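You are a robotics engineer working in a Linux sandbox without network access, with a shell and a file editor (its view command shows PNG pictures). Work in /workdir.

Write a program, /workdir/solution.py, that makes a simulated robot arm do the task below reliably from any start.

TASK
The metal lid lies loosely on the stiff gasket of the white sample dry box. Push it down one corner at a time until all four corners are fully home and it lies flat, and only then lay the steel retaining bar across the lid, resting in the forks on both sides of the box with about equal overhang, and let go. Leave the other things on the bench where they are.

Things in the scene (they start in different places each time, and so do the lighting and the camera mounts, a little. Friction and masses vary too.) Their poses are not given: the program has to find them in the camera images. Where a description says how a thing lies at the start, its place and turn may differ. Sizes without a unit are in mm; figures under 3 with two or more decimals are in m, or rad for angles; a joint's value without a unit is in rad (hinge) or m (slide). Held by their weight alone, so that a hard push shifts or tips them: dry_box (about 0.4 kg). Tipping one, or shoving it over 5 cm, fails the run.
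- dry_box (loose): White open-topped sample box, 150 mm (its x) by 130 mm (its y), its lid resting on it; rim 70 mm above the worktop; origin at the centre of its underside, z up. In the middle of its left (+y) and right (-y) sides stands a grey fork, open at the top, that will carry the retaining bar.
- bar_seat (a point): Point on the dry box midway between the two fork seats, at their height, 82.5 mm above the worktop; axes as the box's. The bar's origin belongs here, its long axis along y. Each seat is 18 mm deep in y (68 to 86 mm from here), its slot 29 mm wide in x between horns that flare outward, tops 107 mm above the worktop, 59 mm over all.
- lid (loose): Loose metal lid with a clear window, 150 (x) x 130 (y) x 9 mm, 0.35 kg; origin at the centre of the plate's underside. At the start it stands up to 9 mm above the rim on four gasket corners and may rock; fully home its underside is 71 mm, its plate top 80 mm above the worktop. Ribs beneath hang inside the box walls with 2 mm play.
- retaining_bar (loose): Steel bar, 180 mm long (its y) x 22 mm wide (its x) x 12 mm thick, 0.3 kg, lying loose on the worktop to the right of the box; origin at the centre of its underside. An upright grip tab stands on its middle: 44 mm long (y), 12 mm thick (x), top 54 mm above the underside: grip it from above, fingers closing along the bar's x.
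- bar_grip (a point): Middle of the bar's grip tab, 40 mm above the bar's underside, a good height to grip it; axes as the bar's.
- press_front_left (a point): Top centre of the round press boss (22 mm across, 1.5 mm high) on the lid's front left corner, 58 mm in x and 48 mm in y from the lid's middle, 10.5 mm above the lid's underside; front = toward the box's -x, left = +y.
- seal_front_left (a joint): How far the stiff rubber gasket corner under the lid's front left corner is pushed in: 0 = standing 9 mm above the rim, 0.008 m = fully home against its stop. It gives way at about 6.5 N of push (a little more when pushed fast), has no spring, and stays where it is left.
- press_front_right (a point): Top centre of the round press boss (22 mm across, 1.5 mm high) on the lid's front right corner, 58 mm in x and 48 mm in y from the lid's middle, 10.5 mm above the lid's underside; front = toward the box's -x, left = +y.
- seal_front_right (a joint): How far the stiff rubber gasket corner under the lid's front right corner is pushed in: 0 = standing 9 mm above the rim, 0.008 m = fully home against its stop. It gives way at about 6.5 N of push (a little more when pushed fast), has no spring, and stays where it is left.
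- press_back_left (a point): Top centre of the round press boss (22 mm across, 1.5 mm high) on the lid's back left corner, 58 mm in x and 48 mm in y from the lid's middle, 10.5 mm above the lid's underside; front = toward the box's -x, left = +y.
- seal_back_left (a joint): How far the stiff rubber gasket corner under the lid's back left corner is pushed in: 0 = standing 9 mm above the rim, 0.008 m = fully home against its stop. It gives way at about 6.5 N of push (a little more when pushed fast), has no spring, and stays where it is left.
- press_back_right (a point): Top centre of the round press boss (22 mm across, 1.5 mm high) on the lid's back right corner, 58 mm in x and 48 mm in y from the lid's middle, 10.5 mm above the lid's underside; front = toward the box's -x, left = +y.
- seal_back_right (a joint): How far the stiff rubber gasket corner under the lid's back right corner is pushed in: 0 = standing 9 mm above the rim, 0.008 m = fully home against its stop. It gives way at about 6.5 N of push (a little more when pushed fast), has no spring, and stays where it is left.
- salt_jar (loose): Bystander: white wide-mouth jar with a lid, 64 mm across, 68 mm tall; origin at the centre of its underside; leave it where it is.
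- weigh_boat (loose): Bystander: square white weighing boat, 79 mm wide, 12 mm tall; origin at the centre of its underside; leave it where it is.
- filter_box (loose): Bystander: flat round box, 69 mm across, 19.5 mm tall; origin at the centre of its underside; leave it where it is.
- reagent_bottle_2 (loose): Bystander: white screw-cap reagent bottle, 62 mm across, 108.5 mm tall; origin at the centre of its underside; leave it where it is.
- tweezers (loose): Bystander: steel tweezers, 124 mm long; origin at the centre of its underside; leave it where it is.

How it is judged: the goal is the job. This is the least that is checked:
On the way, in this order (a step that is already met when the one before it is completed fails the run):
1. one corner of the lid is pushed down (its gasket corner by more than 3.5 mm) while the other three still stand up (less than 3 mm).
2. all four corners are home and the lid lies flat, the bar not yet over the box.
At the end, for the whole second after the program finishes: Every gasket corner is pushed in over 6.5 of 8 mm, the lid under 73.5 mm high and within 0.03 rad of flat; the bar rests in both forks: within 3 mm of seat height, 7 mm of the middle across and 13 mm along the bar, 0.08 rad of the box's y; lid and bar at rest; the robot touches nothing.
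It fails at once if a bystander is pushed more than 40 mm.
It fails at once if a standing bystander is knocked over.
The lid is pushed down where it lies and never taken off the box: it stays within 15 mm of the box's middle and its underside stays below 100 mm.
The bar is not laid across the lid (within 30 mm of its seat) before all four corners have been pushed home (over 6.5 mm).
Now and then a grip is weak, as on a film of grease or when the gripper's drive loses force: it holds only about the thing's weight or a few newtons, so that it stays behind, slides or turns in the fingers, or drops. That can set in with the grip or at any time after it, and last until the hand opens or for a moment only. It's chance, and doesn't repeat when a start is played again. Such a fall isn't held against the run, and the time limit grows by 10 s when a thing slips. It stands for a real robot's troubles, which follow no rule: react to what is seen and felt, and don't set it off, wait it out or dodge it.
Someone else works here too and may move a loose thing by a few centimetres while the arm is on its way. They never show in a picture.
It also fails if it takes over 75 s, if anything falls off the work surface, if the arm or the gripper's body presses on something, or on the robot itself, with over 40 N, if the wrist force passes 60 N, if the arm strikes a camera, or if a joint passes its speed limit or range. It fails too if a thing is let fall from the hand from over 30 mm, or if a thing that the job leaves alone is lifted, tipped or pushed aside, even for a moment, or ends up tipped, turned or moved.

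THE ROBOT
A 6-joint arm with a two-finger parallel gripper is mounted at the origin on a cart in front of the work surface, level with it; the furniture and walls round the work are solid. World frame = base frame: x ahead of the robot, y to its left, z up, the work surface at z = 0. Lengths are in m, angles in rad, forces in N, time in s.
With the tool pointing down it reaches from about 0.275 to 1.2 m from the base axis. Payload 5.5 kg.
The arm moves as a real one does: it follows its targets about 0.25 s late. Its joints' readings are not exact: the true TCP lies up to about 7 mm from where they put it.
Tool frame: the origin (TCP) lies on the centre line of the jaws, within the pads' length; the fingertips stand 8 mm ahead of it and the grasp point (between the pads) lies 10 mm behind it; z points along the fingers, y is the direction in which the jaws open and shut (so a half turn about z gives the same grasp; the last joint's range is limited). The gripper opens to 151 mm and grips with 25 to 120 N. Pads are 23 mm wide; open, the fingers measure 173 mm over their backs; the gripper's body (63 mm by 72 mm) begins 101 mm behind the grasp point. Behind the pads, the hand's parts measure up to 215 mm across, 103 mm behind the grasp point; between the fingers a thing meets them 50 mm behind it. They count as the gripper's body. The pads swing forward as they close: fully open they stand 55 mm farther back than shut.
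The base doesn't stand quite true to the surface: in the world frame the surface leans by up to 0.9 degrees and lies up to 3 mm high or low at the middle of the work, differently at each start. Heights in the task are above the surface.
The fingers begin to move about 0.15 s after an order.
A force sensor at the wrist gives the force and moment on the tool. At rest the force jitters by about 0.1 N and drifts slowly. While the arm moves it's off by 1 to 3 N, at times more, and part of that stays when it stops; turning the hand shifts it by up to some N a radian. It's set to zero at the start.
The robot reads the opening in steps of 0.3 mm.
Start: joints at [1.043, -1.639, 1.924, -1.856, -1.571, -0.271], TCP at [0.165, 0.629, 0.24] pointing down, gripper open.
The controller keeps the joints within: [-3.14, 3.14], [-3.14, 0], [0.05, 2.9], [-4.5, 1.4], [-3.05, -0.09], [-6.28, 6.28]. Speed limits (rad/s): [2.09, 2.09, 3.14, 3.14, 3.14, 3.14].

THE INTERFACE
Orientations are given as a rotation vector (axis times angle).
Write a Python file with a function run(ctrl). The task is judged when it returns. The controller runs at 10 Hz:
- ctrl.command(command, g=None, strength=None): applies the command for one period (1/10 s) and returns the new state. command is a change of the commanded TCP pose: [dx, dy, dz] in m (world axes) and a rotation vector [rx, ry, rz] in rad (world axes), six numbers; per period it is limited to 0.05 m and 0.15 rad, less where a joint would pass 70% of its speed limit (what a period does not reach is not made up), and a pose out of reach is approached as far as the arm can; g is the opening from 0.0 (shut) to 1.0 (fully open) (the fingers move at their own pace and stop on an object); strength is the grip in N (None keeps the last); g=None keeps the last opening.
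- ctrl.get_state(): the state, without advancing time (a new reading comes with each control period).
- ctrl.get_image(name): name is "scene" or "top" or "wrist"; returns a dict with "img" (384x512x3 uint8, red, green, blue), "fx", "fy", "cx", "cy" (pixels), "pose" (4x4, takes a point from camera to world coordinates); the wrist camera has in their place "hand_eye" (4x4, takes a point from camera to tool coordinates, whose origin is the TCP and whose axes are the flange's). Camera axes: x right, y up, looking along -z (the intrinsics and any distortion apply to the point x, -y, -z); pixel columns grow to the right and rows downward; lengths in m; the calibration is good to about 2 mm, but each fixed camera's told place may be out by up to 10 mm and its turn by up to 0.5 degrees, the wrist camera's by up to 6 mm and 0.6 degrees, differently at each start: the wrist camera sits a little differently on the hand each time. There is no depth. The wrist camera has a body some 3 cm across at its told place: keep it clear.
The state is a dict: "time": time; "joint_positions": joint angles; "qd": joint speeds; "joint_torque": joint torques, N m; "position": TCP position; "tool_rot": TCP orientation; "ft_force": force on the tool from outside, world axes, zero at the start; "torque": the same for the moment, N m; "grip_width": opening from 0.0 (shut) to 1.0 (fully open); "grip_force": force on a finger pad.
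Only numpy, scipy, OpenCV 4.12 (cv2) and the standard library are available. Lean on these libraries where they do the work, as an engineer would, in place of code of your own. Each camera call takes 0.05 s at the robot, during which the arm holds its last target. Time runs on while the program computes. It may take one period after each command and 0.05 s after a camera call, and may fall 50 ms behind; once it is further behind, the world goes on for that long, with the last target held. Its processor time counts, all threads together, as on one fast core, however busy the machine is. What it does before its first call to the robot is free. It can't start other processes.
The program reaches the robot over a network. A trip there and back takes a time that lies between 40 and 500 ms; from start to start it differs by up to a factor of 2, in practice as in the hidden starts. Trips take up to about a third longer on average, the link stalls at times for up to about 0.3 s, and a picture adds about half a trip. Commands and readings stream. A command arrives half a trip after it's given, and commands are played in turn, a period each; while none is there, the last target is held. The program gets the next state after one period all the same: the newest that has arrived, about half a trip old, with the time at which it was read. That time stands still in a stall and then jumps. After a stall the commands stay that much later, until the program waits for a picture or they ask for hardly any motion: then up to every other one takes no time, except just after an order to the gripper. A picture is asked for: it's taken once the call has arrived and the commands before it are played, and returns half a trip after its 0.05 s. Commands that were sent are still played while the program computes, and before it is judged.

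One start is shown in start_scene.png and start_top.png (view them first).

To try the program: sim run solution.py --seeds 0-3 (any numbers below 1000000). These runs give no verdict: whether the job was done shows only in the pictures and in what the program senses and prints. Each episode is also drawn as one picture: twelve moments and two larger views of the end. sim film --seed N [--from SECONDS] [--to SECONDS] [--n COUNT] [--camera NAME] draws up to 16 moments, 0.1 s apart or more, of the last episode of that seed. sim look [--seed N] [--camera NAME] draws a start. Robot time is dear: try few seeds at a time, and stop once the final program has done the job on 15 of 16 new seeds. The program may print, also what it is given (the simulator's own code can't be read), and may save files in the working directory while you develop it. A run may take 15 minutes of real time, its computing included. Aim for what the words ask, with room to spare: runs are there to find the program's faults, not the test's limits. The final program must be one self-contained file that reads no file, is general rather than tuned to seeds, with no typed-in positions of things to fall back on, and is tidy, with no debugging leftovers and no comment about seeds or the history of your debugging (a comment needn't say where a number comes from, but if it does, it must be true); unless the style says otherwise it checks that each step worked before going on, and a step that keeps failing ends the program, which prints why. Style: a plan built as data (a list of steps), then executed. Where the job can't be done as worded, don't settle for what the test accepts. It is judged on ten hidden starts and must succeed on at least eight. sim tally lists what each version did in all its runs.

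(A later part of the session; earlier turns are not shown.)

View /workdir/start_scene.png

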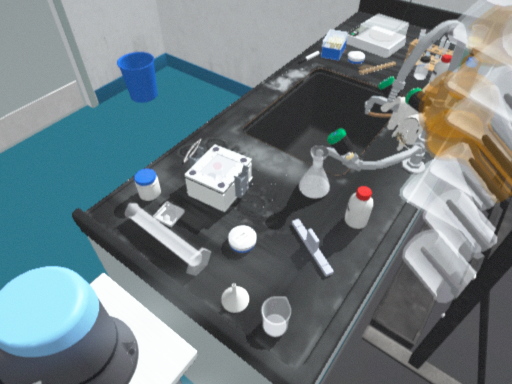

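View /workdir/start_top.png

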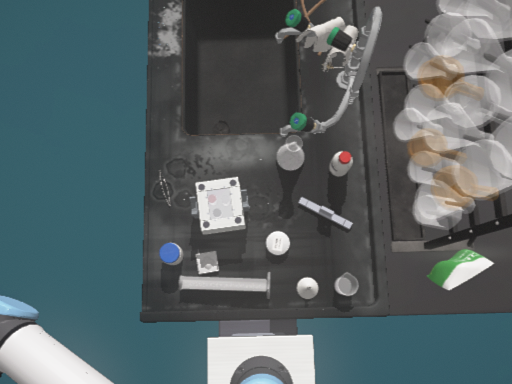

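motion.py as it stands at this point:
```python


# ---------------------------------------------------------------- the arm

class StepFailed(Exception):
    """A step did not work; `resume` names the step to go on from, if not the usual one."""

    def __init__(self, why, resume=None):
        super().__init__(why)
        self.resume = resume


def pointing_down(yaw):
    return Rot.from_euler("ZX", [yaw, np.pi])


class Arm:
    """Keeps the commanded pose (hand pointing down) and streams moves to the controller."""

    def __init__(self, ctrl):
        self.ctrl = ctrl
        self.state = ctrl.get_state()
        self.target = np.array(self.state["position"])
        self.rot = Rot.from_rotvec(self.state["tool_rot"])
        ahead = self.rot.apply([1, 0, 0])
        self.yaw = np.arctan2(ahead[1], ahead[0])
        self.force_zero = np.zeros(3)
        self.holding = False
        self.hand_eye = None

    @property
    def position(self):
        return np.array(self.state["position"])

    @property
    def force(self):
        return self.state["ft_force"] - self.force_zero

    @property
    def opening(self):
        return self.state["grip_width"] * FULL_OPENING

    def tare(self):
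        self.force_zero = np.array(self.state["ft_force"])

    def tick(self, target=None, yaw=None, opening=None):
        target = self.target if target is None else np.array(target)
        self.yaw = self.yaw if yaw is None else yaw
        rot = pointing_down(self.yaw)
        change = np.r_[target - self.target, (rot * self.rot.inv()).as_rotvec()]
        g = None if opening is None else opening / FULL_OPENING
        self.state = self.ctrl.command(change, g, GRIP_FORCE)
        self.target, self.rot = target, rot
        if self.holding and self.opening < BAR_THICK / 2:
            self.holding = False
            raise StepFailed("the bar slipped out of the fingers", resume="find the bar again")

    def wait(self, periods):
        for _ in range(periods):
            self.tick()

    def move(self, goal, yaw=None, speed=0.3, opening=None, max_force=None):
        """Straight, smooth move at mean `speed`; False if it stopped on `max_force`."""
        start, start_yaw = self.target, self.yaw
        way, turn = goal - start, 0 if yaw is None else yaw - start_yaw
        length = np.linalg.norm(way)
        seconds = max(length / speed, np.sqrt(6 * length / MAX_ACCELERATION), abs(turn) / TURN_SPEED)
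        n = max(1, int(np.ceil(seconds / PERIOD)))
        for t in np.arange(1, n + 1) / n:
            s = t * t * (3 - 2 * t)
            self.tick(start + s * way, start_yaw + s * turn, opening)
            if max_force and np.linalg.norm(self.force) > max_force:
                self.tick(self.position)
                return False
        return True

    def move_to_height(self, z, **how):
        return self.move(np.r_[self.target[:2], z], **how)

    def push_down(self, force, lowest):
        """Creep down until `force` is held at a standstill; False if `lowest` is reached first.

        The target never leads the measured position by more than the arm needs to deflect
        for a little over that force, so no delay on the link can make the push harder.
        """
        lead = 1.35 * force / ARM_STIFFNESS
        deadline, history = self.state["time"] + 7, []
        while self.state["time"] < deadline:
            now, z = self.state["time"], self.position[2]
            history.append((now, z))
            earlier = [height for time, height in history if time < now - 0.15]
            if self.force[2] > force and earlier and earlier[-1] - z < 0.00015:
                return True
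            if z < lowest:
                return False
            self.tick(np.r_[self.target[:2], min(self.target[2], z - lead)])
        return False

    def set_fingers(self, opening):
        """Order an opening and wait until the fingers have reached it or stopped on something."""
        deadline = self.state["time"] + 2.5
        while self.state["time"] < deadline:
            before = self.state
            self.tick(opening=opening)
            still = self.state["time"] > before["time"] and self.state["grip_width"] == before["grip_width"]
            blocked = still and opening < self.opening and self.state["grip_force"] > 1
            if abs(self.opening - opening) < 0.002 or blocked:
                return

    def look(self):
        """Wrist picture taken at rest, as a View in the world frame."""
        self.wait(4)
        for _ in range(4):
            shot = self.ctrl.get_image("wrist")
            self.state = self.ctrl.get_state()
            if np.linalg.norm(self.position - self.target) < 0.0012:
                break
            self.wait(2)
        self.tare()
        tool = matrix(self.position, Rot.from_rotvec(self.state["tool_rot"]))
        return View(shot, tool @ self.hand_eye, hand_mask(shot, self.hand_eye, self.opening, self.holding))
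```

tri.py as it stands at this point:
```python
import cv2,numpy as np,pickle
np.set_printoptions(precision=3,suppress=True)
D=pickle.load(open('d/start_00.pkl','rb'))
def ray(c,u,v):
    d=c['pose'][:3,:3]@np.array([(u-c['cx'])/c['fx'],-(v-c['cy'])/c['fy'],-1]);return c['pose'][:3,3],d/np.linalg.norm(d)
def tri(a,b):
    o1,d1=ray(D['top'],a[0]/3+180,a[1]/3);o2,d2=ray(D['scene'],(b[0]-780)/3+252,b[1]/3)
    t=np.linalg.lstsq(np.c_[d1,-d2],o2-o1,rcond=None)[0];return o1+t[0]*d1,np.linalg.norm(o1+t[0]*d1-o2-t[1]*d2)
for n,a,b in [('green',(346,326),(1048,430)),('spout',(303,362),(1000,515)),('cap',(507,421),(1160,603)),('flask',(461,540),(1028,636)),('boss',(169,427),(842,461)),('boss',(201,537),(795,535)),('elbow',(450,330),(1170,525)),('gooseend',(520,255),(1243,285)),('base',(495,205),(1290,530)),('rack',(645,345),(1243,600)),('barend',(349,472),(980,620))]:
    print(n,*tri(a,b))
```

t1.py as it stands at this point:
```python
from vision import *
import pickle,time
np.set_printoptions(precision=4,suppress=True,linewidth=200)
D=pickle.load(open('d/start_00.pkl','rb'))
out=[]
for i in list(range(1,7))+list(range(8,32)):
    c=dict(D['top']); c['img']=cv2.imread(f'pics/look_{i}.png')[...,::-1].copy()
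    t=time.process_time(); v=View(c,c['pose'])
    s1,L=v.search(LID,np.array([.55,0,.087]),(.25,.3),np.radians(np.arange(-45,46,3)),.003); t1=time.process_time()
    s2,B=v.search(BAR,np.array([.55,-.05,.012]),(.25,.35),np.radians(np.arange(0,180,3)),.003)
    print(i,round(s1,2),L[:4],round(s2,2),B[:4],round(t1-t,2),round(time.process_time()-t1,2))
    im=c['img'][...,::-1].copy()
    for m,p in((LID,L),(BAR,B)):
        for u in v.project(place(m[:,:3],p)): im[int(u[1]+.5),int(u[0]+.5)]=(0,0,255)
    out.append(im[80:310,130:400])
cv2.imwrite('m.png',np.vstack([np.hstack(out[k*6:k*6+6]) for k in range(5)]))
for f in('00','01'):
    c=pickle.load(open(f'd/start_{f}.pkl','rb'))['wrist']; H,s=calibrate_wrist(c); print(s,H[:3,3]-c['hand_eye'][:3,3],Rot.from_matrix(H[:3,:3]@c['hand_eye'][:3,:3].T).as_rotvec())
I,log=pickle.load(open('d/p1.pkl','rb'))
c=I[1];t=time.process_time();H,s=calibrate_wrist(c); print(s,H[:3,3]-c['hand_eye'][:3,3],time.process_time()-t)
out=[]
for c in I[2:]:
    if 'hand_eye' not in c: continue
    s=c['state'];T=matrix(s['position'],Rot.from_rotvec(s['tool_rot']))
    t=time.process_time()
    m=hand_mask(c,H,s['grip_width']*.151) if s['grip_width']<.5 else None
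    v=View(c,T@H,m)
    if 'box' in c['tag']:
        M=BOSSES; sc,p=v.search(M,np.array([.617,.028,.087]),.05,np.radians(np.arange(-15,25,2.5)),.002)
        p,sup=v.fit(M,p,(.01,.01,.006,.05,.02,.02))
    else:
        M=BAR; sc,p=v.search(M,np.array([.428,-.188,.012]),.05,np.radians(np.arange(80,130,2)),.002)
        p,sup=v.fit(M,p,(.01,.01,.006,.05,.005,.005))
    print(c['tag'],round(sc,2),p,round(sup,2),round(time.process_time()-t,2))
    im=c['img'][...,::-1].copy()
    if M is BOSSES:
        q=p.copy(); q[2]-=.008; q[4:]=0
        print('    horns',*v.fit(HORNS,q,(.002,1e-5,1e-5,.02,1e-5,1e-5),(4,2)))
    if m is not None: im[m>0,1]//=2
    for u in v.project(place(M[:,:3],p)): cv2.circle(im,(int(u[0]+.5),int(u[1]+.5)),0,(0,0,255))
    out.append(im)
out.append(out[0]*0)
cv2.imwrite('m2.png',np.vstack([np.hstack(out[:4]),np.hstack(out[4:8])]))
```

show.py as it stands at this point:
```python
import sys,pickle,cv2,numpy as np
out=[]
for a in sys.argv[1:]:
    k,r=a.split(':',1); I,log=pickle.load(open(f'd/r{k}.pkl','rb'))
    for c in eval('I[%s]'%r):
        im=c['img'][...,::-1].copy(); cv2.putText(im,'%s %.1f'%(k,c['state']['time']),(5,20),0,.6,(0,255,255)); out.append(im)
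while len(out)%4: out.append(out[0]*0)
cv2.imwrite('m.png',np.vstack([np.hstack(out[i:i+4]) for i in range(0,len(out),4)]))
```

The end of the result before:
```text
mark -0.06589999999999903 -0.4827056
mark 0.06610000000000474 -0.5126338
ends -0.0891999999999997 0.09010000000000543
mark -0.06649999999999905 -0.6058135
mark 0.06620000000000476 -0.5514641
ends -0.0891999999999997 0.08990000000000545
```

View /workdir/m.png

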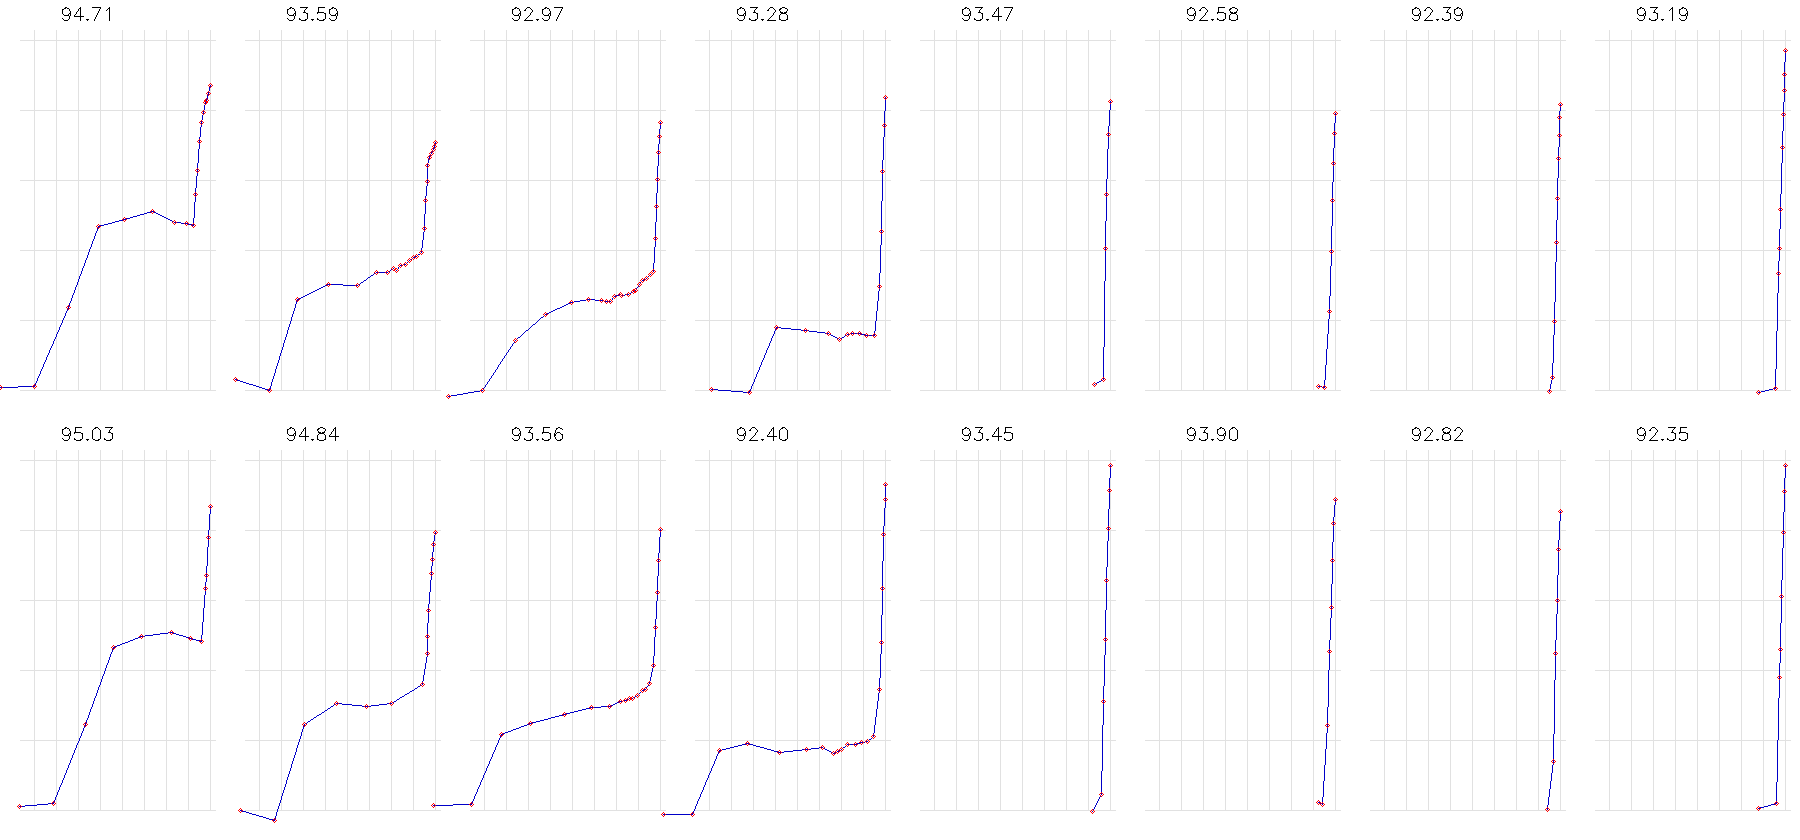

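```bash
cd /workdir; cat > solution.py <<'E'
"""Press the dry box's lid home corner by corner, then lay the retaining bar in its forks.

Things are found by matching edge models: roughly in the top camera, then precisely in the
wrist camera, which is first calibrated on the fingertips. Contacts are made by force.
The job itself is the list PLAN at the end of the file. Units: m, rad, N, s.
"""
import copy
from collections import Counter
from dataclasses import dataclass, field
from typing import Callable, Optional

import cv2
import numpy as np
from scipy.ndimage import map_coordinates
from scipy.optimize import least_squares
from scipy.spatial.transform import Rotation as Rot

cv2.setNumThreads(1)

# Things.
BOSS_X, BOSS_Y, BOSS_RADIUS = 0.058, 0.048, 0.011
BOSS_HEIGHT = 0.0815        # boss tops above the worktop with the lid home
GASKET_TRAVEL = 0.008
SEAT_HEIGHT = 0.0825
BAR_THICKNESS = 0.012
BAR_HALF_LENGTH = 0.09
TAB_THICKNESS = 0.012
TAB_HEIGHT = 0.042          # above the bar's top face

# Robot.
PERIOD = 0.1
FINGERTIP = 0.008           # fingertips below the TCP, fingers shut
OPEN_FINGERTIP = -0.048     # the same, fingers fully open
FULL_OPENING = 0.151
ARM_STIFFNESS = 15000.0     # N per m that the target lies below a blocked TCP
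MAX_ACCELERATION = 1.5
TURN_SPEED = 0.8

# How the job is done.
SEARCH_CENTRE, SEARCH_SPAN = (0.55, 0.0), (0.25, 0.36)   # the worktop ahead of the robot
TRAVEL_HEIGHT = 0.21        # TCP above the worktop: a held bar clears the glassware
HOME_FORCE = 19.0           # well above what a gasket corner yields to
SEAT_FORCE = 7.0
PUSH_LIMIT = 27.0
GRIP_FORCE = 40.0
GRIP_HEIGHT = 0.018         # TCP above the bar's top face
GRIP_OPENING = 0.026        # narrow, to keep the hand clear of neighbours


# ------------------------------------------------------------------ geometry
# A pose is (x, y, z, yaw, pitch, roll). The hand frame is the tool frame turned half about
# its x, so that its z points up; the wrist camera sits on its +x side.

TOOL_TO_HAND = Rot.from_euler("x", np.pi)


def rotation(pose):
    return Rot.from_euler("ZYX", pose[..., 3:6])


def matrix(pose):
    T = np.eye(4)
    T[:3, :3], T[:3, 3] = rotation(pose).as_matrix(), pose[:3]
    return T


def pose_of(T):
    return np.r_[T[:3, 3], Rot.from_matrix(T[:3, :3]).as_euler("ZYX")]


def place(points, pose):
    return rotation(pose).apply(points) + pose[:3]


def level(position, yaw):
    return np.r_[position, yaw, 0, 0]


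def grid(*axes):
    return np.stack(np.meshgrid(*axes), -1).reshape(-1, len(axes))


# ------------------------------------------------------------------ edge models
# One row per edge point: its place (3), its normal from dark to bright (3), and a flag
# that is set where either side may be the brighter one.

def edge(a, b, normal, n, either=False):
    return np.c_[np.linspace(a, b, n), np.tile([*normal, either], (n, 1))]


def dark_disc(x, y, radius, n):
    a = np.linspace(0, 2 * np.pi, n, endpoint=False)
    normal = np.c_[np.cos(a), np.sin(a), np.zeros(n)]
    return np.c_[[x, y, 0] + radius * normal, normal, np.zeros(n)]


def mirrored(axes, *parts):
    model = np.vstack(parts)
    for axis in ("xy".index(name) for name in axes):
        flip = np.ones(7)
        flip[[axis, axis + 3]] = -1
        model = np.vstack([model, model * flip])
    return model


def bar_outline(either):
    return mirrored("xy", edge((0.028, 0.011, 0), (0.087, 0.011, 0), (0, -1, 0), 12, either),
                    edge((0.0897, 0.001, 0), (0.0897, 0.008, 0), (-1, 0, 0), 4, either))


# Lid and box: origin amid the boss tops, the horns placed for a lid that is home.
BOSSES = mirrored("xy", dark_disc(BOSS_X, BOSS_Y, BOSS_RADIUS, 24))
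LID = np.vstack([BOSSES, mirrored("xy", edge((0.075, 0.005, 0), (0.075, 0.06, 0), (-1, 0, 0), 6),
                                  edge((0.035, 0.065, 0), (0.07, 0.065, 0), (0, -1, 0), 6))])
HORNS = mirrored("xy", edge((0.0286, 0.071, 0.021), (0.0286, 0.083, 0.021), (-1, 0, 0), 10, True))
# Bar: origin in the middle of its top face, long axis along x; a dark line marks each end.
BAR_ON_BENCH = bar_outline(either=False)
BAR_MARKS = mirrored("xy", edge((0.0668, 0.001, 0), (0.0668, 0.008, 0), (1, 0, 0), 3),
                     edge((0.0654, 0.001, 0), (0.0654, 0.008, 0), (-1, 0, 0), 3))
BAR = np.vstack([bar_outline(either=True), BAR_MARKS])
# Tips of the fully open fingers: origin midway between them.
OPEN_TIPS = mirrored("y", edge((-0.008, 0.0755, 0), (0.009, 0.0755, 0), (0, -1, 0), 14),
                     edge((0.0115, 0.0805, 0), (0.0115, 0.0845, 0), (1, 0, 0), 8))

FIXED = 1e-5                # prior spread of a pose value that a fit must not change


class View:
    """A picture with its camera's pose, in which edge models are searched and fitted."""

    def __init__(self, shot, camera):
        self.focal = np.array([shot["fx"], -shot["fy"]])
        self.centre = np.array([shot["cx"], shot["cy"]])
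        self.camera = camera
        # In log brightness an edge is as strong in shadow as in light.
        grey = cv2.cvtColor(shot["img"], cv2.COLOR_RGB2GRAY).astype(np.float32)
        self.log = np.log(cv2.GaussianBlur(grey, (0, 0), 0.7) + 25)
        self.clear = np.ones_like(grey)

    def with_camera(self, camera):
        view = copy.copy(self)
        view.camera = camera
        return view

    def project(self, points):
        q = (points - self.camera[:3, 3]) @ self.camera[:3, :3]
        return self.centre + self.focal * q[..., :2] / -q[..., 2:]

    def hide_hand(self, opening):
        """Ignore the pixels that the hand covers; the view must be in the hand frame."""
        w = opening / 2
        finger = np.array([(0.014, w - 0.002), (0.014, w + 0.015), (0.002, w + 0.018), (0.002, w + 0.054),
                           (-0.2, w + 0.15), (-0.2, 0), (-0.094, 0), (-0.094, w + 0.008),
                           (-0.04, w + 0.008), (-0.04, w - 0.002)])
        for side in (1, -1):
            uv = self.project(np.c_[finger * [1, side], np.full(len(finger), -FINGERTIP)])
            cv2.fillPoly(self.clear, [np.rint(uv).astype(np.int32)], 0.0)

    @staticmethod
    def _sample(image, uv):
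        return map_coordinates(image, [uv[..., 1], uv[..., 0]], order=1, mode="nearest")

    def _visible(self, uv):
        return map_coordinates(self.clear, [uv[..., 1], uv[..., 0]], order=0) > 0.5

    def search(self, model, centre, span, yaws, step):
        """Best (score, pose) of a level model at the height of `centre`, within `span` of it."""
        half = int(np.hypot(model[:, 0], model[:, 1]).max() / step) + 2
        nx, ny = (np.broadcast_to(span, 2) / step).astype(int)
        X, Y = np.meshgrid(np.arange(-nx - half, nx + half + 1), np.arange(-ny - half, ny + half + 1))
        uv = self.project(centre + step * np.dstack([X, Y, 0 * X])).astype(np.float32)
        flat = cv2.remap(self.log, uv, None, cv2.INTER_LINEAR, borderMode=cv2.BORDER_REPLICATE)
        flat = cv2.GaussianBlur(flat, (0, 0), 0.6)
        slope, angle = cv2.cartToPolar(cv2.Sobel(flat, -1, 1, 0) / 8, cv2.Sobel(flat, -1, 0, 1) / 8)
        weight = np.minimum(slope / 0.12, 1) * cv2.remap(self.clear, uv, None, cv2.INTER_NEAREST)
        order = 2 if model[:, 6].any() else 1       # doubling an angle drops the edge's sign
        edges = np.dstack(cv2.polarToCart(weight, order * angle))
        best = (-np.inf, None)
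        for yaw in yaws:
            cells = np.rint(place(model[:, :3], level([0, 0, 0], yaw))[:, :2] / step).astype(int) + half
            normals = order * (np.arctan2(model[:, 4], model[:, 3]) + yaw)
            template = np.zeros((2 * half + 1, 2 * half + 1, 2), np.float32)
            np.add.at(template, (cells[:, 1], cells[:, 0]), np.c_[np.cos(normals), np.sin(normals)])
            _, score, _, (i, j) = cv2.minMaxLoc(cv2.matchTemplate(edges, template, cv2.TM_CCORR))
            if score / len(model) > best[0]:
                best = (score / len(model), level(centre + step * np.array([i - nx, j - ny, 0]), yaw))
        return best

    def choose(self, model, poses):
        """The pose, of many, in which the model lies best on the picture's edges."""
        turns = rotation(poses).as_matrix().transpose(0, 2, 1)
        dark, bright = (self.project((model[:, :3] + d * model[:, 3:6]) @ turns + poses[:, None, :3])
                        for d in (-0.0008, 0.0008))
        rise = self._sample(self.log, bright) - self._sample(self.log, dark)
        rise = np.where(model[:, 6] > 0, np.abs(rise), rise)
        return poses[(np.tanh(rise / 0.25) * self._visible(dark)).sum(1).argmax()]

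    def _edges(self, model, pose, reach):
        """For each model point, the strongest edge within `reach` pixels along its normal."""
        points, normals = model[:, :3], model[:, 3:6]
        uv = self.project(place(points, pose))
        along = self.project(place(points + 1e-3 * np.cross(normals, [0, 0, 1]), pose)) - uv
        across = self.project(place(points + 1e-3 * normals, pose)) - uv
        normal = along[:, ::-1] * [1, -1] / np.linalg.norm(along, axis=1, keepdims=True)
        normal *= np.sign((normal * across).sum(1))[:, None]
        offsets = np.arange(-reach - 0.75, reach + 0.76, 0.25)
        profile = self._sample(self.log, uv[:, None] + offsets[None, :, None] * normal[:, None])

        def rise(values):
            change = values[:, 6:] - values[:, :-6]
            return np.where(model[:, 6:] > 0, np.abs(change), change)

        # An edge is placed on linear brightness and rated on its logarithm.
        peak = rise(np.exp(profile)).argmax(1)
        strong = rise(profile)[np.arange(len(uv)), peak] > 0.06
        visible = self._visible(uv)
        found = visible & strong & (peak > 0) & (peak < len(offsets) - 7)
        return uv + offsets[3:-3][peak][:, None] * normal, normal, found, visible

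    def fit(self, model, pose, spread, reaches=(5, 3, 2)):
        """Refine a pose known to within `spread`; also gives the share of visible edge confirmed."""
        prior, spread, x = np.array(pose, float), np.array(spread), np.zeros(6)
        for reach in reaches:
            target, normal, found, visible = self._edges(model, prior + spread * x, reach)
            if found.sum() < 12:
                return prior, 0.0

            def misses(x):
                uv = self.project(place(model[found, :3], prior + spread * x))
                return ((uv - target[found]) * normal[found]).sum(1)

            def cauchy_cost(x):
                r = misses(x) / 0.5
                return np.r_[np.sign(r) * np.sqrt(np.log1p(r * r)), x]

            x = least_squares(cauchy_cost, x, method="lm", xtol=1e-3, ftol=1e-3, max_nfev=100).x
        return prior + spread * x, (np.abs(misses(x)) < 1.0).sum() / visible.sum()


# ------------------------------------------------------------------ the arm

class StepFailed(Exception):
    """A step did not work; the message says why."""


class BarLost(StepFailed):
    """The bar is no longer in the fingers."""


class Arm:
    """Keeps the commanded hand pose and streams moves to the controller."""

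    def __init__(self, ctrl):
        self.ctrl = ctrl
        self.state = ctrl.get_state()
        self.target = self.pose
        self.force_zero = np.zeros(3)
        self.holding = False
        self.camera = None          # wrist camera in the hand frame

    @property
    def pose(self):
        turn = Rot.from_rotvec(self.state["tool_rot"]) * TOOL_TO_HAND
        return np.r_[self.state["position"], turn.as_euler("ZYX")]

    @property
    def force(self):
        return self.state["ft_force"] - self.force_zero

    @property
    def opening(self):
        return self.state["grip_width"] * FULL_OPENING

    def tick(self, target=None, opening=None):
        """Command one period, and watch a held bar."""
        target = self.target if target is None else target
        turn = rotation(target) * rotation(self.target).inv()
        g = None if opening is None else opening / FULL_OPENING
        self.state = self.ctrl.command(np.r_[target[:3] - self.target[:3], turn.as_rotvec()], g, GRIP_FORCE)
        self.target = target
        if self.holding and self.opening < TAB_THICKNESS / 2:
            self.holding = False
            raise BarLost("the bar slipped out of the fingers")

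    def wait(self, periods):
        for _ in range(periods):
            self.tick()

    def move(self, goal, speed=0.28, opening=None, max_force=np.inf):
        """Straight, smooth move at a mean `speed`; gives up on meeting `max_force`."""
        start, way = self.target, goal - self.target
        way[3:] = (way[3:] + np.pi) % (2 * np.pi) - np.pi
        length = np.linalg.norm(way[:3])
        seconds = max(length / speed, np.sqrt(6 * length / MAX_ACCELERATION),
                      np.linalg.norm(way[3:]) / TURN_SPEED)
        n = max(1, int(np.ceil(seconds / PERIOD)))
        for t in np.arange(1, n + 1) / n:
            self.tick(start + t * t * (3 - 2 * t) * way, opening)
            if np.linalg.norm(self.force) > max_force:
                self.tick(self.at_height(self.pose[2]))
                return False
        return True

    def at_height(self, z):
        return np.r_[self.target[:2], z, self.target[3:]]

    def push_down(self, force, lowest):
        """Creep down until `force` is met at a standstill; False if `lowest` is passed first.

        The target never leads the measured position by more than the arm deflects under
        PUSH_LIMIT, so no delay on the link can make the push harder than that.
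        """
        deadline, heights = self.state["time"] + 8, []
        while self.state["time"] < deadline and self.pose[2] > lowest:
            now, z = self.state["time"], self.pose[2]
            heights.append((now, z))
            earlier = [height for time, height in heights if time < now - 0.15]
            if self.force[2] > force and earlier and earlier[-1] - z < 0.00015:
                return True
            self.tick(self.at_height(min(self.target[2], z - PUSH_LIMIT / ARM_STIFFNESS)))
        return False

    def set_fingers(self, opening):
        """Order an opening; wait until the fingers reach it or have closed on something."""
        deadline = self.state["time"] + 2.5
        while self.state["time"] < deadline:
            before = self.state
            self.tick(opening=opening)
            still = self.state["time"] > before["time"] and self.state["grip_width"] == before["grip_width"]
            gripping = still and opening < self.opening and self.state["grip_force"] > 0.5
            if gripping or abs(self.opening - opening) < 0.002:
                return

    def look(self):
        """Come to rest, zero the force sensor and take a wrist picture (world frame)."""
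        for periods in (4, 2, 2, 2):
            self.wait(periods)
            shot = self.ctrl.get_image("wrist")
            self.state = self.ctrl.get_state()
            if np.linalg.norm(self.pose[:3] - self.target[:3]) < 0.0012:
                break
        else:
            self.target = self.pose     # the controller cut a command short
        self.force_zero = np.array(self.state["ft_force"])
        view = View(shot, self.camera)
        view.hide_hand(self.opening)
        return view.with_camera(matrix(self.pose) @ self.camera)


# ------------------------------------------------------------------ finding things

@dataclass
class Job:
    """What is known so far."""
    arm: Arm
    park: np.ndarray                        # a hand pose out of the top camera's way
    worktop: float = 0.0
    lid: Optional[np.ndarray] = None
    loose_height: Optional[float] = None    # of the boss tops before any push
    stops: dict = field(default_factory=dict)       # corner -> height at which it stood firm
    forks: np.ndarray = field(default_factory=lambda: np.eye(4))    # box in the lid's frame
    bar: Optional[np.ndarray] = None
    held: Optional[np.ndarray] = None       # bar in the hand frame


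def degrees(start, stop, step):
    return np.radians(np.arange(start, stop, step))


def top_view(job):
    shot = job.arm.ctrl.get_image("top")
    return View(shot, shot["pose"])


def lid_from_top(view):
    score, lid = view.search(LID, np.r_[SEARCH_CENTRE, BOSS_HEIGHT + GASKET_TRAVEL / 2], SEARCH_SPAN,
                             degrees(-88, 90, 4), 0.003)
    if score < 0.45:
        raise StepFailed("the top camera does not show the lid")
    return lid


def bar_from_top(view):
    score, bar = view.search(BAR_ON_BENCH, np.r_[SEARCH_CENTRE, BAR_THICKNESS], SEARCH_SPAN,
                             degrees(0, 180, 4), 0.003)
    if score < 0.7:
        raise StepFailed("the top camera does not show the bar standing upright on the bench")
    return bar


def look_from_top_again(job):
    job.arm.move(job.arm.at_height(job.worktop + TRAVEL_HEIGHT))
    job.arm.move(job.park)
    job.arm.wait(3)
    return top_view(job)


def over_lid(job, x, y, z):
    """Hand pose over a point of the lid, with the camera on the box's left."""
    return level(place([x, y, 0], level(job.lid[:3], job.lid[3])) + [0, 0, z], job.lid[3] + np.pi / 2)


def track_lid(job, view):
    """Update the lid's pose from a wrist view; False if it is not where it was."""
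    lid, support = view.fit(BOSSES, job.lid, (0.005, 0.005, 0.004, 0.03, 0.03, 0.03))
    if support > 0.7:
        job.lid = lid
    return support > 0.7


def survey_lid(job, speed=0.28):
    """Measure the lid from where the wrist camera sees all four bosses; gives that view."""
    for _ in range(3):
        job.arm.move(over_lid(job, 0, -0.035, TRAVEL_HEIGHT - BOSS_HEIGHT), speed)
        view, expected = job.arm.look(), job.lid
        _, job.lid = view.search(BOSSES, expected[:3], 0.06, expected[3] + degrees(-24, 25, 3), 0.002)
        if not track_lid(job, view):
            job.lid = lid_from_top(look_from_top_again(job))
        elif np.linalg.norm(job.lid[:2] - expected[:2]) < 0.02:
            return view
    raise StepFailed("the wrist camera does not show the lid")


def seated_bar(job):
    """Pose of the bar when it rests in the forks."""
    in_box = level([0, 0, SEAT_HEIGHT + BAR_THICKNESS - BOSS_HEIGHT], np.pi / 2)
    return pose_of(matrix(job.lid) @ job.forks @ matrix(in_box))


def is_seated(job):
    along, across, up, yaw, pitch, _ = pose_of(np.linalg.inv(matrix(seated_bar(job))) @ matrix(job.bar))
    return (abs(along) < 0.007 and abs(across) < 0.005 and abs(up) < 0.005
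            and abs(np.sin(yaw)) < 0.06 and abs(pitch) < 0.06)


def camera_side(bar):
    """Of the bar's two alike poses, the one that turns the wrist camera from the far right."""
    return bar if np.cos(bar[3] - 0.75 * np.pi) >= 0 else bar * [1, 1, 1, 1, -1, -1] + [0, 0, 0, np.pi, 0, 0]


def fit_bar(view, guess):
    """The upright bar's pose near a guess, or None."""
    bar, support = view.fit(BAR, guess, (0.005, 0.005, 0.005, 0.03, 0.03, FIXED))
    return bar if support > 0.7 else None


def bar_near(job, view):
    """The bar, on the bench a few centimetres at most from where it was, or None."""
    _, guess = view.search(BAR_ON_BENCH, job.bar[:3], 0.06, job.bar[3] + degrees(-30, 31, 3), 0.002)
    return fit_bar(view, guess)


def bar_anywhere(job, view):
    """The bar after a fall: at any turn, on the bench, on the box or leaning, or None."""
    heights = job.worktop + BAR_THICKNESS + np.array([0, 0.04, SEAT_HEIGHT])
    matches = [view.search(BAR, np.r_[job.bar[:2], z], 0.11, degrees(0, 180, 3), 0.0025) for z in heights]
    eye = view.camera[:3, 3]
    for _, match in sorted(matches, key=lambda m: -m[0]):
        # Each end may lie anywhere on its line of sight, and the bar anywhere along that line.
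        rays = place([[BAR_HALF_LENGTH, 0, 0], [-BAR_HALF_LENGTH, 0, 0]], match) - eye
        levels = job.worktop + np.arange(0.012, 0.125, 0.006)
        choices = grid(levels, levels, np.arange(-0.015, 0.016, 0.0015))
        front, back = (eye + rays[i] * (choices[:, i:i + 1] - eye[2]) / rays[i, 2] for i in (0, 1))
        axis = (front - back) / np.linalg.norm(front - back, axis=1, keepdims=True)
        poses = np.c_[(front + back) / 2 + choices[:, 2:] * axis, np.arctan2(axis[:, 1], axis[:, 0]),
                      -np.arcsin(axis[:, 2]), np.zeros(len(axis))]
        bar = fit_bar(view, view.choose(BAR, poses))
        if bar is not None:
            return bar
    return None


def track_held_bar(job, view):
    """Measure how the bar sits in the fingers, in which it may have slid or turned."""
    view = view.with_camera(job.arm.camera)
    x, drop, pitch = grid(np.arange(-0.012, 0.013, 0.0015), np.arange(-0.004, 0.033, 0.002),
                          np.arange(-0.3, 0.31, 0.05)).T
    slipped = np.c_[x, 0 * x + job.held[1], -GRIP_HEIGHT - drop, 0 * x + job.held[3], pitch, 0 * x]
    spread = (0.004, 0.001, 0.004, 0.01, 0.03, FIXED)
    fits = [view.fit(BAR, job.held, spread)]
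    if fits[0][1] < 0.85:
        fits.append(view.fit(BAR, view.choose(BAR, slipped), spread))
    held, support = max(fits, key=lambda f: f[1])
    if support < 0.5:
        raise StepFailed("the wrist camera does not show how the bar sits in the fingers")
    job.held = held


def hand_for_seat(job, above):
    """Hand pose that holds the bar `above` its seat."""
    return pose_of(matrix(seated_bar(job)) @ np.linalg.inv(matrix(job.held))) + [0, 0, above, 0, 0, 0]


def hand_at_bar(job, above):
    """Hand pose with the TCP `above` the middle of the bar's top face, along its tab."""
    return np.r_[place([0, 0, above], job.bar), job.bar[3:5], 0]


# ------------------------------------------------------------------ the steps

def calibrate_camera(job):
    """Correct the wrist camera's told pose so that the open fingertips appear where they are."""
    shot = job.arm.ctrl.get_image("wrist")
    told = matrix(np.r_[0, 0, 0, TOOL_TO_HAND.as_euler("ZYX")]) @ shot["hand_eye"]
    view, tips = View(shot, told), level([0, 0, -OPEN_FINGERTIP], 0)
    _, seen = max((view.search(OPEN_TIPS, tips[:3] + [0, 0, dz], 0.012, [0], 0.001)
                   for dz in np.linspace(-0.008, 0.008, 9)), key=lambda m: m[0])
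    seen, support = view.fit(OPEN_TIPS, seen, (0.005, 0.005, 0.005, 0.01, FIXED, FIXED))
    if support < 0.6:
        raise StepFailed("the wrist camera does not show the open fingertips")
    job.arm.camera = matrix(tips) @ np.linalg.inv(matrix(seen)) @ told


def find_things(job):
    view = top_view(job)
    job.lid, job.bar = lid_from_top(view), bar_from_top(view)


def measure_lid(job):
    job.arm.tick(opening=0.0)
    survey_lid(job)
    job.loose_height = job.lid[2]
    job.worktop = job.lid[2] - BOSS_HEIGHT - GASKET_TRAVEL
    if job.arm.opening > 0.002:
        raise StepFailed("the fingers did not shut")


def press_corner(job, side_x, side_y):
    """Push one boss down with the shut fingers until it stands firm."""
    arm, touching = job.arm, job.loose_height + FINGERTIP

    def over_boss(z):
        return over_lid(job, side_x * BOSS_X, side_y * BOSS_Y, z - job.lid[2])

    arm.move(over_boss(touching + 0.02))
    if not track_lid(job, arm.look()):
        arm.move(arm.at_height(touching + 0.06))
        survey_lid(job)
        raise StepFailed("the box has been moved")
    arm.move(over_boss(touching + 0.005), speed=0.05, max_force=HOME_FORCE)
    # Most of the gasket's travel is taken in one go, the rest by feel.
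    arm.move(over_boss(touching - 0.0045), speed=0.011, max_force=HOME_FORCE)
    firm = arm.push_down(HOME_FORCE, lowest=touching - GASKET_TRAVEL - 0.004)
    stop = job.stops[side_x, side_y] = arm.pose[2] - FINGERTIP
    arm.move(arm.at_height(touching + 0.02))
    if not firm:
        raise StepFailed("the corner's stop was not felt")
    if stop > job.loose_height - 0.001:
        raise StepFailed("the corner did not give way")


def check_lid(job):
    """The lid must have sunk, lie flat, and have stood firm at four heights in one plane."""
    view = survey_lid(job)
    sunk, tilt = job.loose_height - job.lid[2], np.hypot(*job.lid[4:])
    twist = sum(x * y * z for (x, y), z in job.stops.items())
    print(f"  sunk {sunk * 1e3:.1f} mm, tilt {tilt:.3f} rad, twist of the stops {twist * 1e3:.1f} mm")
    if sunk < 0.004 or tilt > 0.03 or abs(twist) > 0.002:
        raise StepFailed("the lid does not lie flat and home")
    job.worktop = job.lid[2] - BOSS_HEIGHT
    # The lid has some play in the box, so the forks are measured too.
    box, support = view.fit(HORNS, job.lid, (0.002, FIXED, FIXED, 0.015, FIXED, FIXED), reaches=(4, 3, 2))
    if support > 0.6:
        job.forks = np.linalg.inv(matrix(job.lid)) @ matrix(box)


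def find_bar(job):
    """Measure the bar from above; skips the regrip if it already lies in its seat."""
    arm = job.arm
    job.bar = camera_side(job.bar)
    arm.move(arm.at_height(job.worktop + TRAVEL_HEIGHT), opening=GRIP_OPENING)
    back = Rot.from_euler("z", job.bar[3]).apply([-0.025, 0, 0])
    arm.move(level(np.r_[job.bar[:2], job.worktop + TRAVEL_HEIGHT] + back, job.bar[3]))
    view = arm.look()
    bar = bar_near(job, view)
    if bar is None:
        bar = bar_anywhere(job, view)
    if bar is None:
        job.bar = bar_from_top(look_from_top_again(job))
        raise StepFailed("the wrist camera does not show the bar upright where it was expected")
    job.bar = camera_side(bar)
    return "check the bar" if is_seated(job) else None


def grip_bar(job):
    arm = job.arm
    hover = hand_at_bar(job, TAB_HEIGHT + FINGERTIP + 0.018)
    arm.move(np.r_[hover[:2], arm.target[2], hover[3:]])
    arm.move(hover, speed=0.2)
    bar = fit_bar(arm.look(), job.bar)
    if bar is None:
        raise StepFailed("the bar has been moved")
    job.bar = bar
    arm.move(hand_at_bar(job, TAB_HEIGHT + FINGERTIP + 0.008))
    if not arm.move(hand_at_bar(job, GRIP_HEIGHT), speed=0.04, max_force=10):
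        raise StepFailed("the hand met something on its way down")
    arm.wait(2)
    arm.set_fingers(0.0)
    if abs(arm.opening - TAB_THICKNESS) > 0.003:
        width = arm.opening
        arm.set_fingers(GRIP_OPENING)
        raise StepFailed(f"the fingers closed to {width * 1e3:.0f} mm, not on the tab")
    arm.holding, job.held = True, level([0, 0, -GRIP_HEIGHT], 0)


def lift_bar(job):
    arm = job.arm
    arm.move(arm.at_height(arm.target[2] + 0.03), speed=0.06)
    arm.move(level(np.r_[arm.target[:2], job.worktop + TRAVEL_HEIGHT], arm.target[3]), speed=0.15)
    track_held_bar(job, arm.look())


def carry_bar(job):
    track_held_bar(job, survey_lid(job, speed=0.16))


def seat_bar(job):
    """Lower the bar between the horns until the seats take its weight."""
    arm = job.arm
    arm.move(hand_for_seat(job, TRAVEL_HEIGHT - SEAT_HEIGHT - 0.03))
    arm.move(hand_for_seat(job, 0.036), speed=0.12)
    view, height = arm.look(), job.lid[[2, 4, 5]]
    if not track_lid(job, view):
        arm.move(arm.at_height(job.worktop + TRAVEL_HEIGHT), speed=0.15)
        raise StepFailed("the box has been moved")
    job.lid[[2, 4, 5]] = height     # two bosses in view tell these less well than four did
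    track_held_bar(job, view)
    arm.move(hand_for_seat(job, 0.03))
    arm.move(hand_for_seat(job, 0.002), speed=0.025, max_force=SEAT_FORCE)
    expected = hand_for_seat(job, 0)[2]
    firm = arm.push_down(SEAT_FORCE, lowest=expected - 0.004)
    print(f"  {'firm' if firm else 'soft'} at {(arm.pose[2] - expected) * 1e3:+.1f} mm from seat height")
    if arm.pose[2] > expected + 0.005:
        arm.move(arm.at_height(job.worktop + TRAVEL_HEIGHT), speed=0.15)
        raise StepFailed("the bar was stopped above its seat")


def release_bar(job):
    arm = job.arm
    arm.holding, job.bar = False, seated_bar(job)
    arm.tick(arm.at_height(arm.pose[2]))
    arm.set_fingers(GRIP_OPENING + 0.01)
    if arm.opening < GRIP_OPENING:
        raise StepFailed("the fingers did not open")
    arm.move(arm.at_height(arm.target[2] + 0.06), speed=0.1)


def check_bar(job):
    view = survey_lid(job)
    bar = fit_bar(view, seated_bar(job))
    if bar is None:
        raise StepFailed("the bar is not seen in the forks")
    job.bar = bar
    off = pose_of(np.linalg.inv(matrix(seated_bar(job))) @ matrix(bar))
    print(f"  {off[0] * 1e3:+.1f} mm along, {off[1] * 1e3:+.1f} mm across, {off[2] * 1e3:+.1f} mm up, "
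          f"turned {off[3]:+.3f} rad")
    if not is_seated(job):
        raise StepFailed("the bar does not rest evenly in both forks")


# ------------------------------------------------------------------ the plan

@dataclass(frozen=True)
class Step:
    """An action raises StepFailed if it did not work, and may return a step to skip to."""
    name: str
    action: Callable
    args: tuple = ()
    retry_from: Optional[str] = None    # after a failure; the step itself if not given
    tries: int = 3


PLAN = [
    Step("calibrate the wrist camera", calibrate_camera),
    Step("find the box and the bar", find_things),
    Step("measure the lid", measure_lid),
    Step("press the front left corner", press_corner, (-1, 1)),
    Step("press the back left corner", press_corner, (1, 1)),
    Step("press the back right corner", press_corner, (1, -1)),
    Step("press the front right corner", press_corner, (-1, -1)),
    Step("check the lid", check_lid, retry_from="press the front left corner", tries=2),
    Step("find the bar", find_bar),
    Step("grip the bar", grip_bar, retry_from="find the bar"),
    Step("lift the bar", lift_bar, retry_from="carry the bar to the box"),
    Step("carry the bar to the box", carry_bar),
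    Step("seat the bar", seat_bar, retry_from="carry the bar to the box"),
    Step("release the bar", release_bar),
    Step("check the bar", check_bar, retry_from="find the bar"),
]
AFTER_LOSING_THE_BAR = "find the bar"


def run(ctrl):
    arm = Arm(ctrl)
    job = Job(arm, park=arm.pose)
    names, failures, index = [step.name for step in PLAN], Counter(), 0
    while index < len(PLAN):
        step = PLAN[index]
        print(f"{arm.state['time']:5.1f} s  {step.name}")
        try:
            skip_to = step.action(job, *step.args)
            index = names.index(skip_to) if skip_to else index + 1
        except StepFailed as failure:
            failures[step.name] += 1
            if failures[step.name] >= step.tries:
                print(f"Stopped: '{step.name}' failed {step.tries} times: {failure}.")
                return
            print(f"  failed: {failure}")
            if isinstance(failure, BarLost):
                job.bar = level(np.r_[arm.pose[:2], job.worktop + BAR_THICKNESS], arm.pose[3])
                index = names.index(AFTER_LOSING_THE_BAR)
            else:
                index = names.index(step.retry_from or step.name)
    print(f"{arm.state['time']:5.1f} s  Done: the lid is home and the bar rests in its forks.")
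E
cat > t4.py <<'E'
from solution import *
import solution as S,pickle,time,types
np.set_printoptions(precision=4,suppress=True,linewidth=200)
class C:
    def __init__(s,c): s.c=c
    def get_state(s): return s.c['state']
    def get_image(s,n): return s.c
    def command(s,*a): return s.c['state']
def setup(I):
    a=Arm(C(I[1])); j=Job(a,a.pose); calibrate_camera(j); return a,j
def look(a,c):
    a.ctrl=C(c); a.state=c['state']; a.target=a.pose; return a.look()
if __name__=='__main__':
  D=pickle.load(open('d/start_00.pkl','rb')); sc=[]
  for i in list(range(1,7))+list(range(8,32)):
    c=dict(D['top']); c['img']=cv2.imread(f'pics/look_{i}.png')[...,::-1].copy(); v=View(c,c['pose']); t=time.process_time()
    s1,L=v.search(LID,np.r_[SEARCH_CENTRE,.0855],SEARCH_SPAN,degrees(-88,90,4),.003); s2,B=v.search(BAR_ON_BENCH,np.r_[SEARCH_CENTRE,.012],SEARCH_SPAN,degrees(0,180,4),.003); t=time.process_time()-t
    s3,_=v.search(LID,np.r_[SEARCH_CENTRE,.0855],SEARCH_SPAN,L[3]+degrees(70,110,4),.003)
    for P in(L,B): cv2.circle(v.clear,tuple(v.project(P[:3]).astype(int)),36,0.,-1)
    sc.append([s1,s3,v.search(LID,np.r_[SEARCH_CENTRE,.0855],SEARCH_SPAN,degrees(-88,90,4),.003)[0],s2,v.search(BAR_ON_BENCH,np.r_[SEARCH_CENTRE,.012],SEARCH_SPAN,degrees(0,180,4),.003)[0],L[3],t])
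  print(np.min(sc,0),np.max(sc,0))
  for k,L in(('928',[0.6374,0.0773,0.0848,0.2682,0,0]),('242',[0.558,-0.0027,0.0845,-0.2437,0,0])):
    I,log=pickle.load(open(f'd/r{k}.pkl','rb')); a,j=setup(I); j.lid=np.array(L); j.worktop=.003
    for c in I[-8:-6]:
        v=look(a,c); j.bar=level(np.r_[a.pose[:2],.012],a.pose[3]); t=time.process_time(); print('near',bar_near(j,v),time.process_time()-t); t=time.process_time(); print('any',bar_anywhere(j,v),time.process_time()-t)
    j.held=level([0,0,-.018],0)
    for c in I[-6:-2]:
        v=look(a,c); print('held',v.with_camera(a.camera).fit(BAR,j.held,(0.004, 0.001, 0.004, 0.01, 0.03, FIXED)))
        j.held=level([0.008,0,-.04],0);t=time.process_time(); track_held_bar(j,v); print('   from afar',j.held,time.process_time()-t)
    for c in I[-2:]:
        v=look(a,c); track_lid(j,v); b,s=v.fit(BAR,seated_bar(j),(0.005, 0.005, 0.005, 0.03, 0.03, FIXED)); print('seated',b-seated_bar(j),s); j.bar=seated_bar(j); print('any',bar_anywhere(j,v),seated_bar(j))
E
python3 t4.py
```

```text
[ 0.5915  0.3912  0.2456  0.9665  0.5566 -0.3491  0.5137] [0.9192 0.4961 0.3426 0.9838 0.6821 0.2793 0.7259]
near [ 0.5853 -0.1465  0.0135 -3.093   0.0198 -0.    ] 0.0748295309999989
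any [ 0.5853 -0.1465  0.0138  0.0482 -0.0172  0.    ] 0.9215027070000019
near [ 0.5852 -0.1458  0.0148 -3.0966  0.0016  0.    ] 0.07416451099999932
any [ 0.5852 -0.1458  0.0153  0.045   0.0037 -0.    ] 0.8270310369999976
held (array([ 0.0002,  0.0001, -0.0146, -0.0011, -0.0095,  0.    ]), np.float64(1.0))
   from afar [ 0.0002  0.0001 -0.0146 -0.0011 -0.0115  0.    ] 0.15650492599999666
held (array([ 0.0002,  0.    , -0.0157, -0.0011,  0.0016,  0.    ]), np.float64(0.9125))
   from afar [ 0.0002  0.     -0.0159 -0.001   0.0037 -0.    ] 0.13860332700000555
held (array([ 0.0003,  0.0001, -0.0139, -0.0005, -0.0175,  0.    ]), np.float64(0.95))
   from afar [ 0.0003  0.0001 -0.0137 -0.0002 -0.02    0.    ] 0.15260959700000143
held (array([ 0.0003,  0.0001, -0.0135, -0.0009, -0.0224, -0.    ]), np.float64(0.8625))
   from afar [ 0.0003  0.0001 -0.0134 -0.001  -0.0226 -0.    ] 0.16306444100000306
seated [ 0.0021  0.0001  0.0031 -0.0085 -0.006   0.    ] 0.8636363636363636
any [ 0.6393  0.0771  0.1006  1.8336 -0.0157  0.    ] [ 0.6371  0.0771  0.098   1.842  -0.0139 -0.0006]
seated [ 0.0023 -0.0002  0.0011 -0.0013 -0.0112  0.    ] 0.875
any [ 0.6394  0.0764  0.1013  1.8397 -0.0343 -0.    ] [0.6371 0.0767 0.0982 1.8401 0.0004 0.0078]
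near [ 0.4743 -0.2091  0.0112 -2.6442  0.018  -0.    ] 0.09014247700000055
any [ 0.4714 -0.2109  0.041   0.4918 -0.2906  0.    ] 1.0572052469999988
near [ 0.4747 -0.2099  0.0123 -2.6473  0.0099  0.    ] 0.09572059300000291
any [ 0.4746 -0.21    0.0129  0.4948 -0.0027 -0.    ] 0.9939546569999962
held (array([ 0.0001, -0.0003, -0.0158,  0.0022,  0.0059,  0.    ]), np.float64(0.8625))
   from afar [ 0.0001 -0.0003 -0.0163  0.0019  0.0117  0.    ] 0.18146463800000134
held (array([ 0.0001,  0.    , -0.0159,  0.0029,  0.0071,  0.    ]), np.float64(0.85))
   from afar [ 0.0001 -0.     -0.0162  0.0028  0.0097  0.    ] 0.1244211430000064
held (array([ 0.0007,  0.0003, -0.0121,  0.0033, -0.0261,  0.    ]), np.float64(0.9259259259259259))
   from afar [ 0.0007  0.0003 -0.012   0.0031 -0.0271  0.    ] 0.10286511999999703
held (array([ 0.0003,  0.0002, -0.0135,  0.0029, -0.0171,  0.    ]), np.float64(0.8125))
   from afar [ 0.0003  0.0002 -0.0138  0.0029 -0.013   0.    ] 0.14423239999999993
seated [ 0.003   0.0003  0.002   0.0086 -0.0098 -0.    ] 0.8181818181818182
any [ 0.5606 -0.0026  0.0998  1.3342 -0.0185 -0.    ] [ 0.5576 -0.0028  0.0986  1.3259 -0.0183 -0.0074]
seated [ 0.0027  0.0002  0.0011  0.0052 -0.012  -0.    ] 0.8863636363636364
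any [ 0.5602 -0.0031  0.102   1.3337 -0.0507 -0.    ] [ 0.5575 -0.0032  0.0988  1.327  -0.0126 -0.0125]
```

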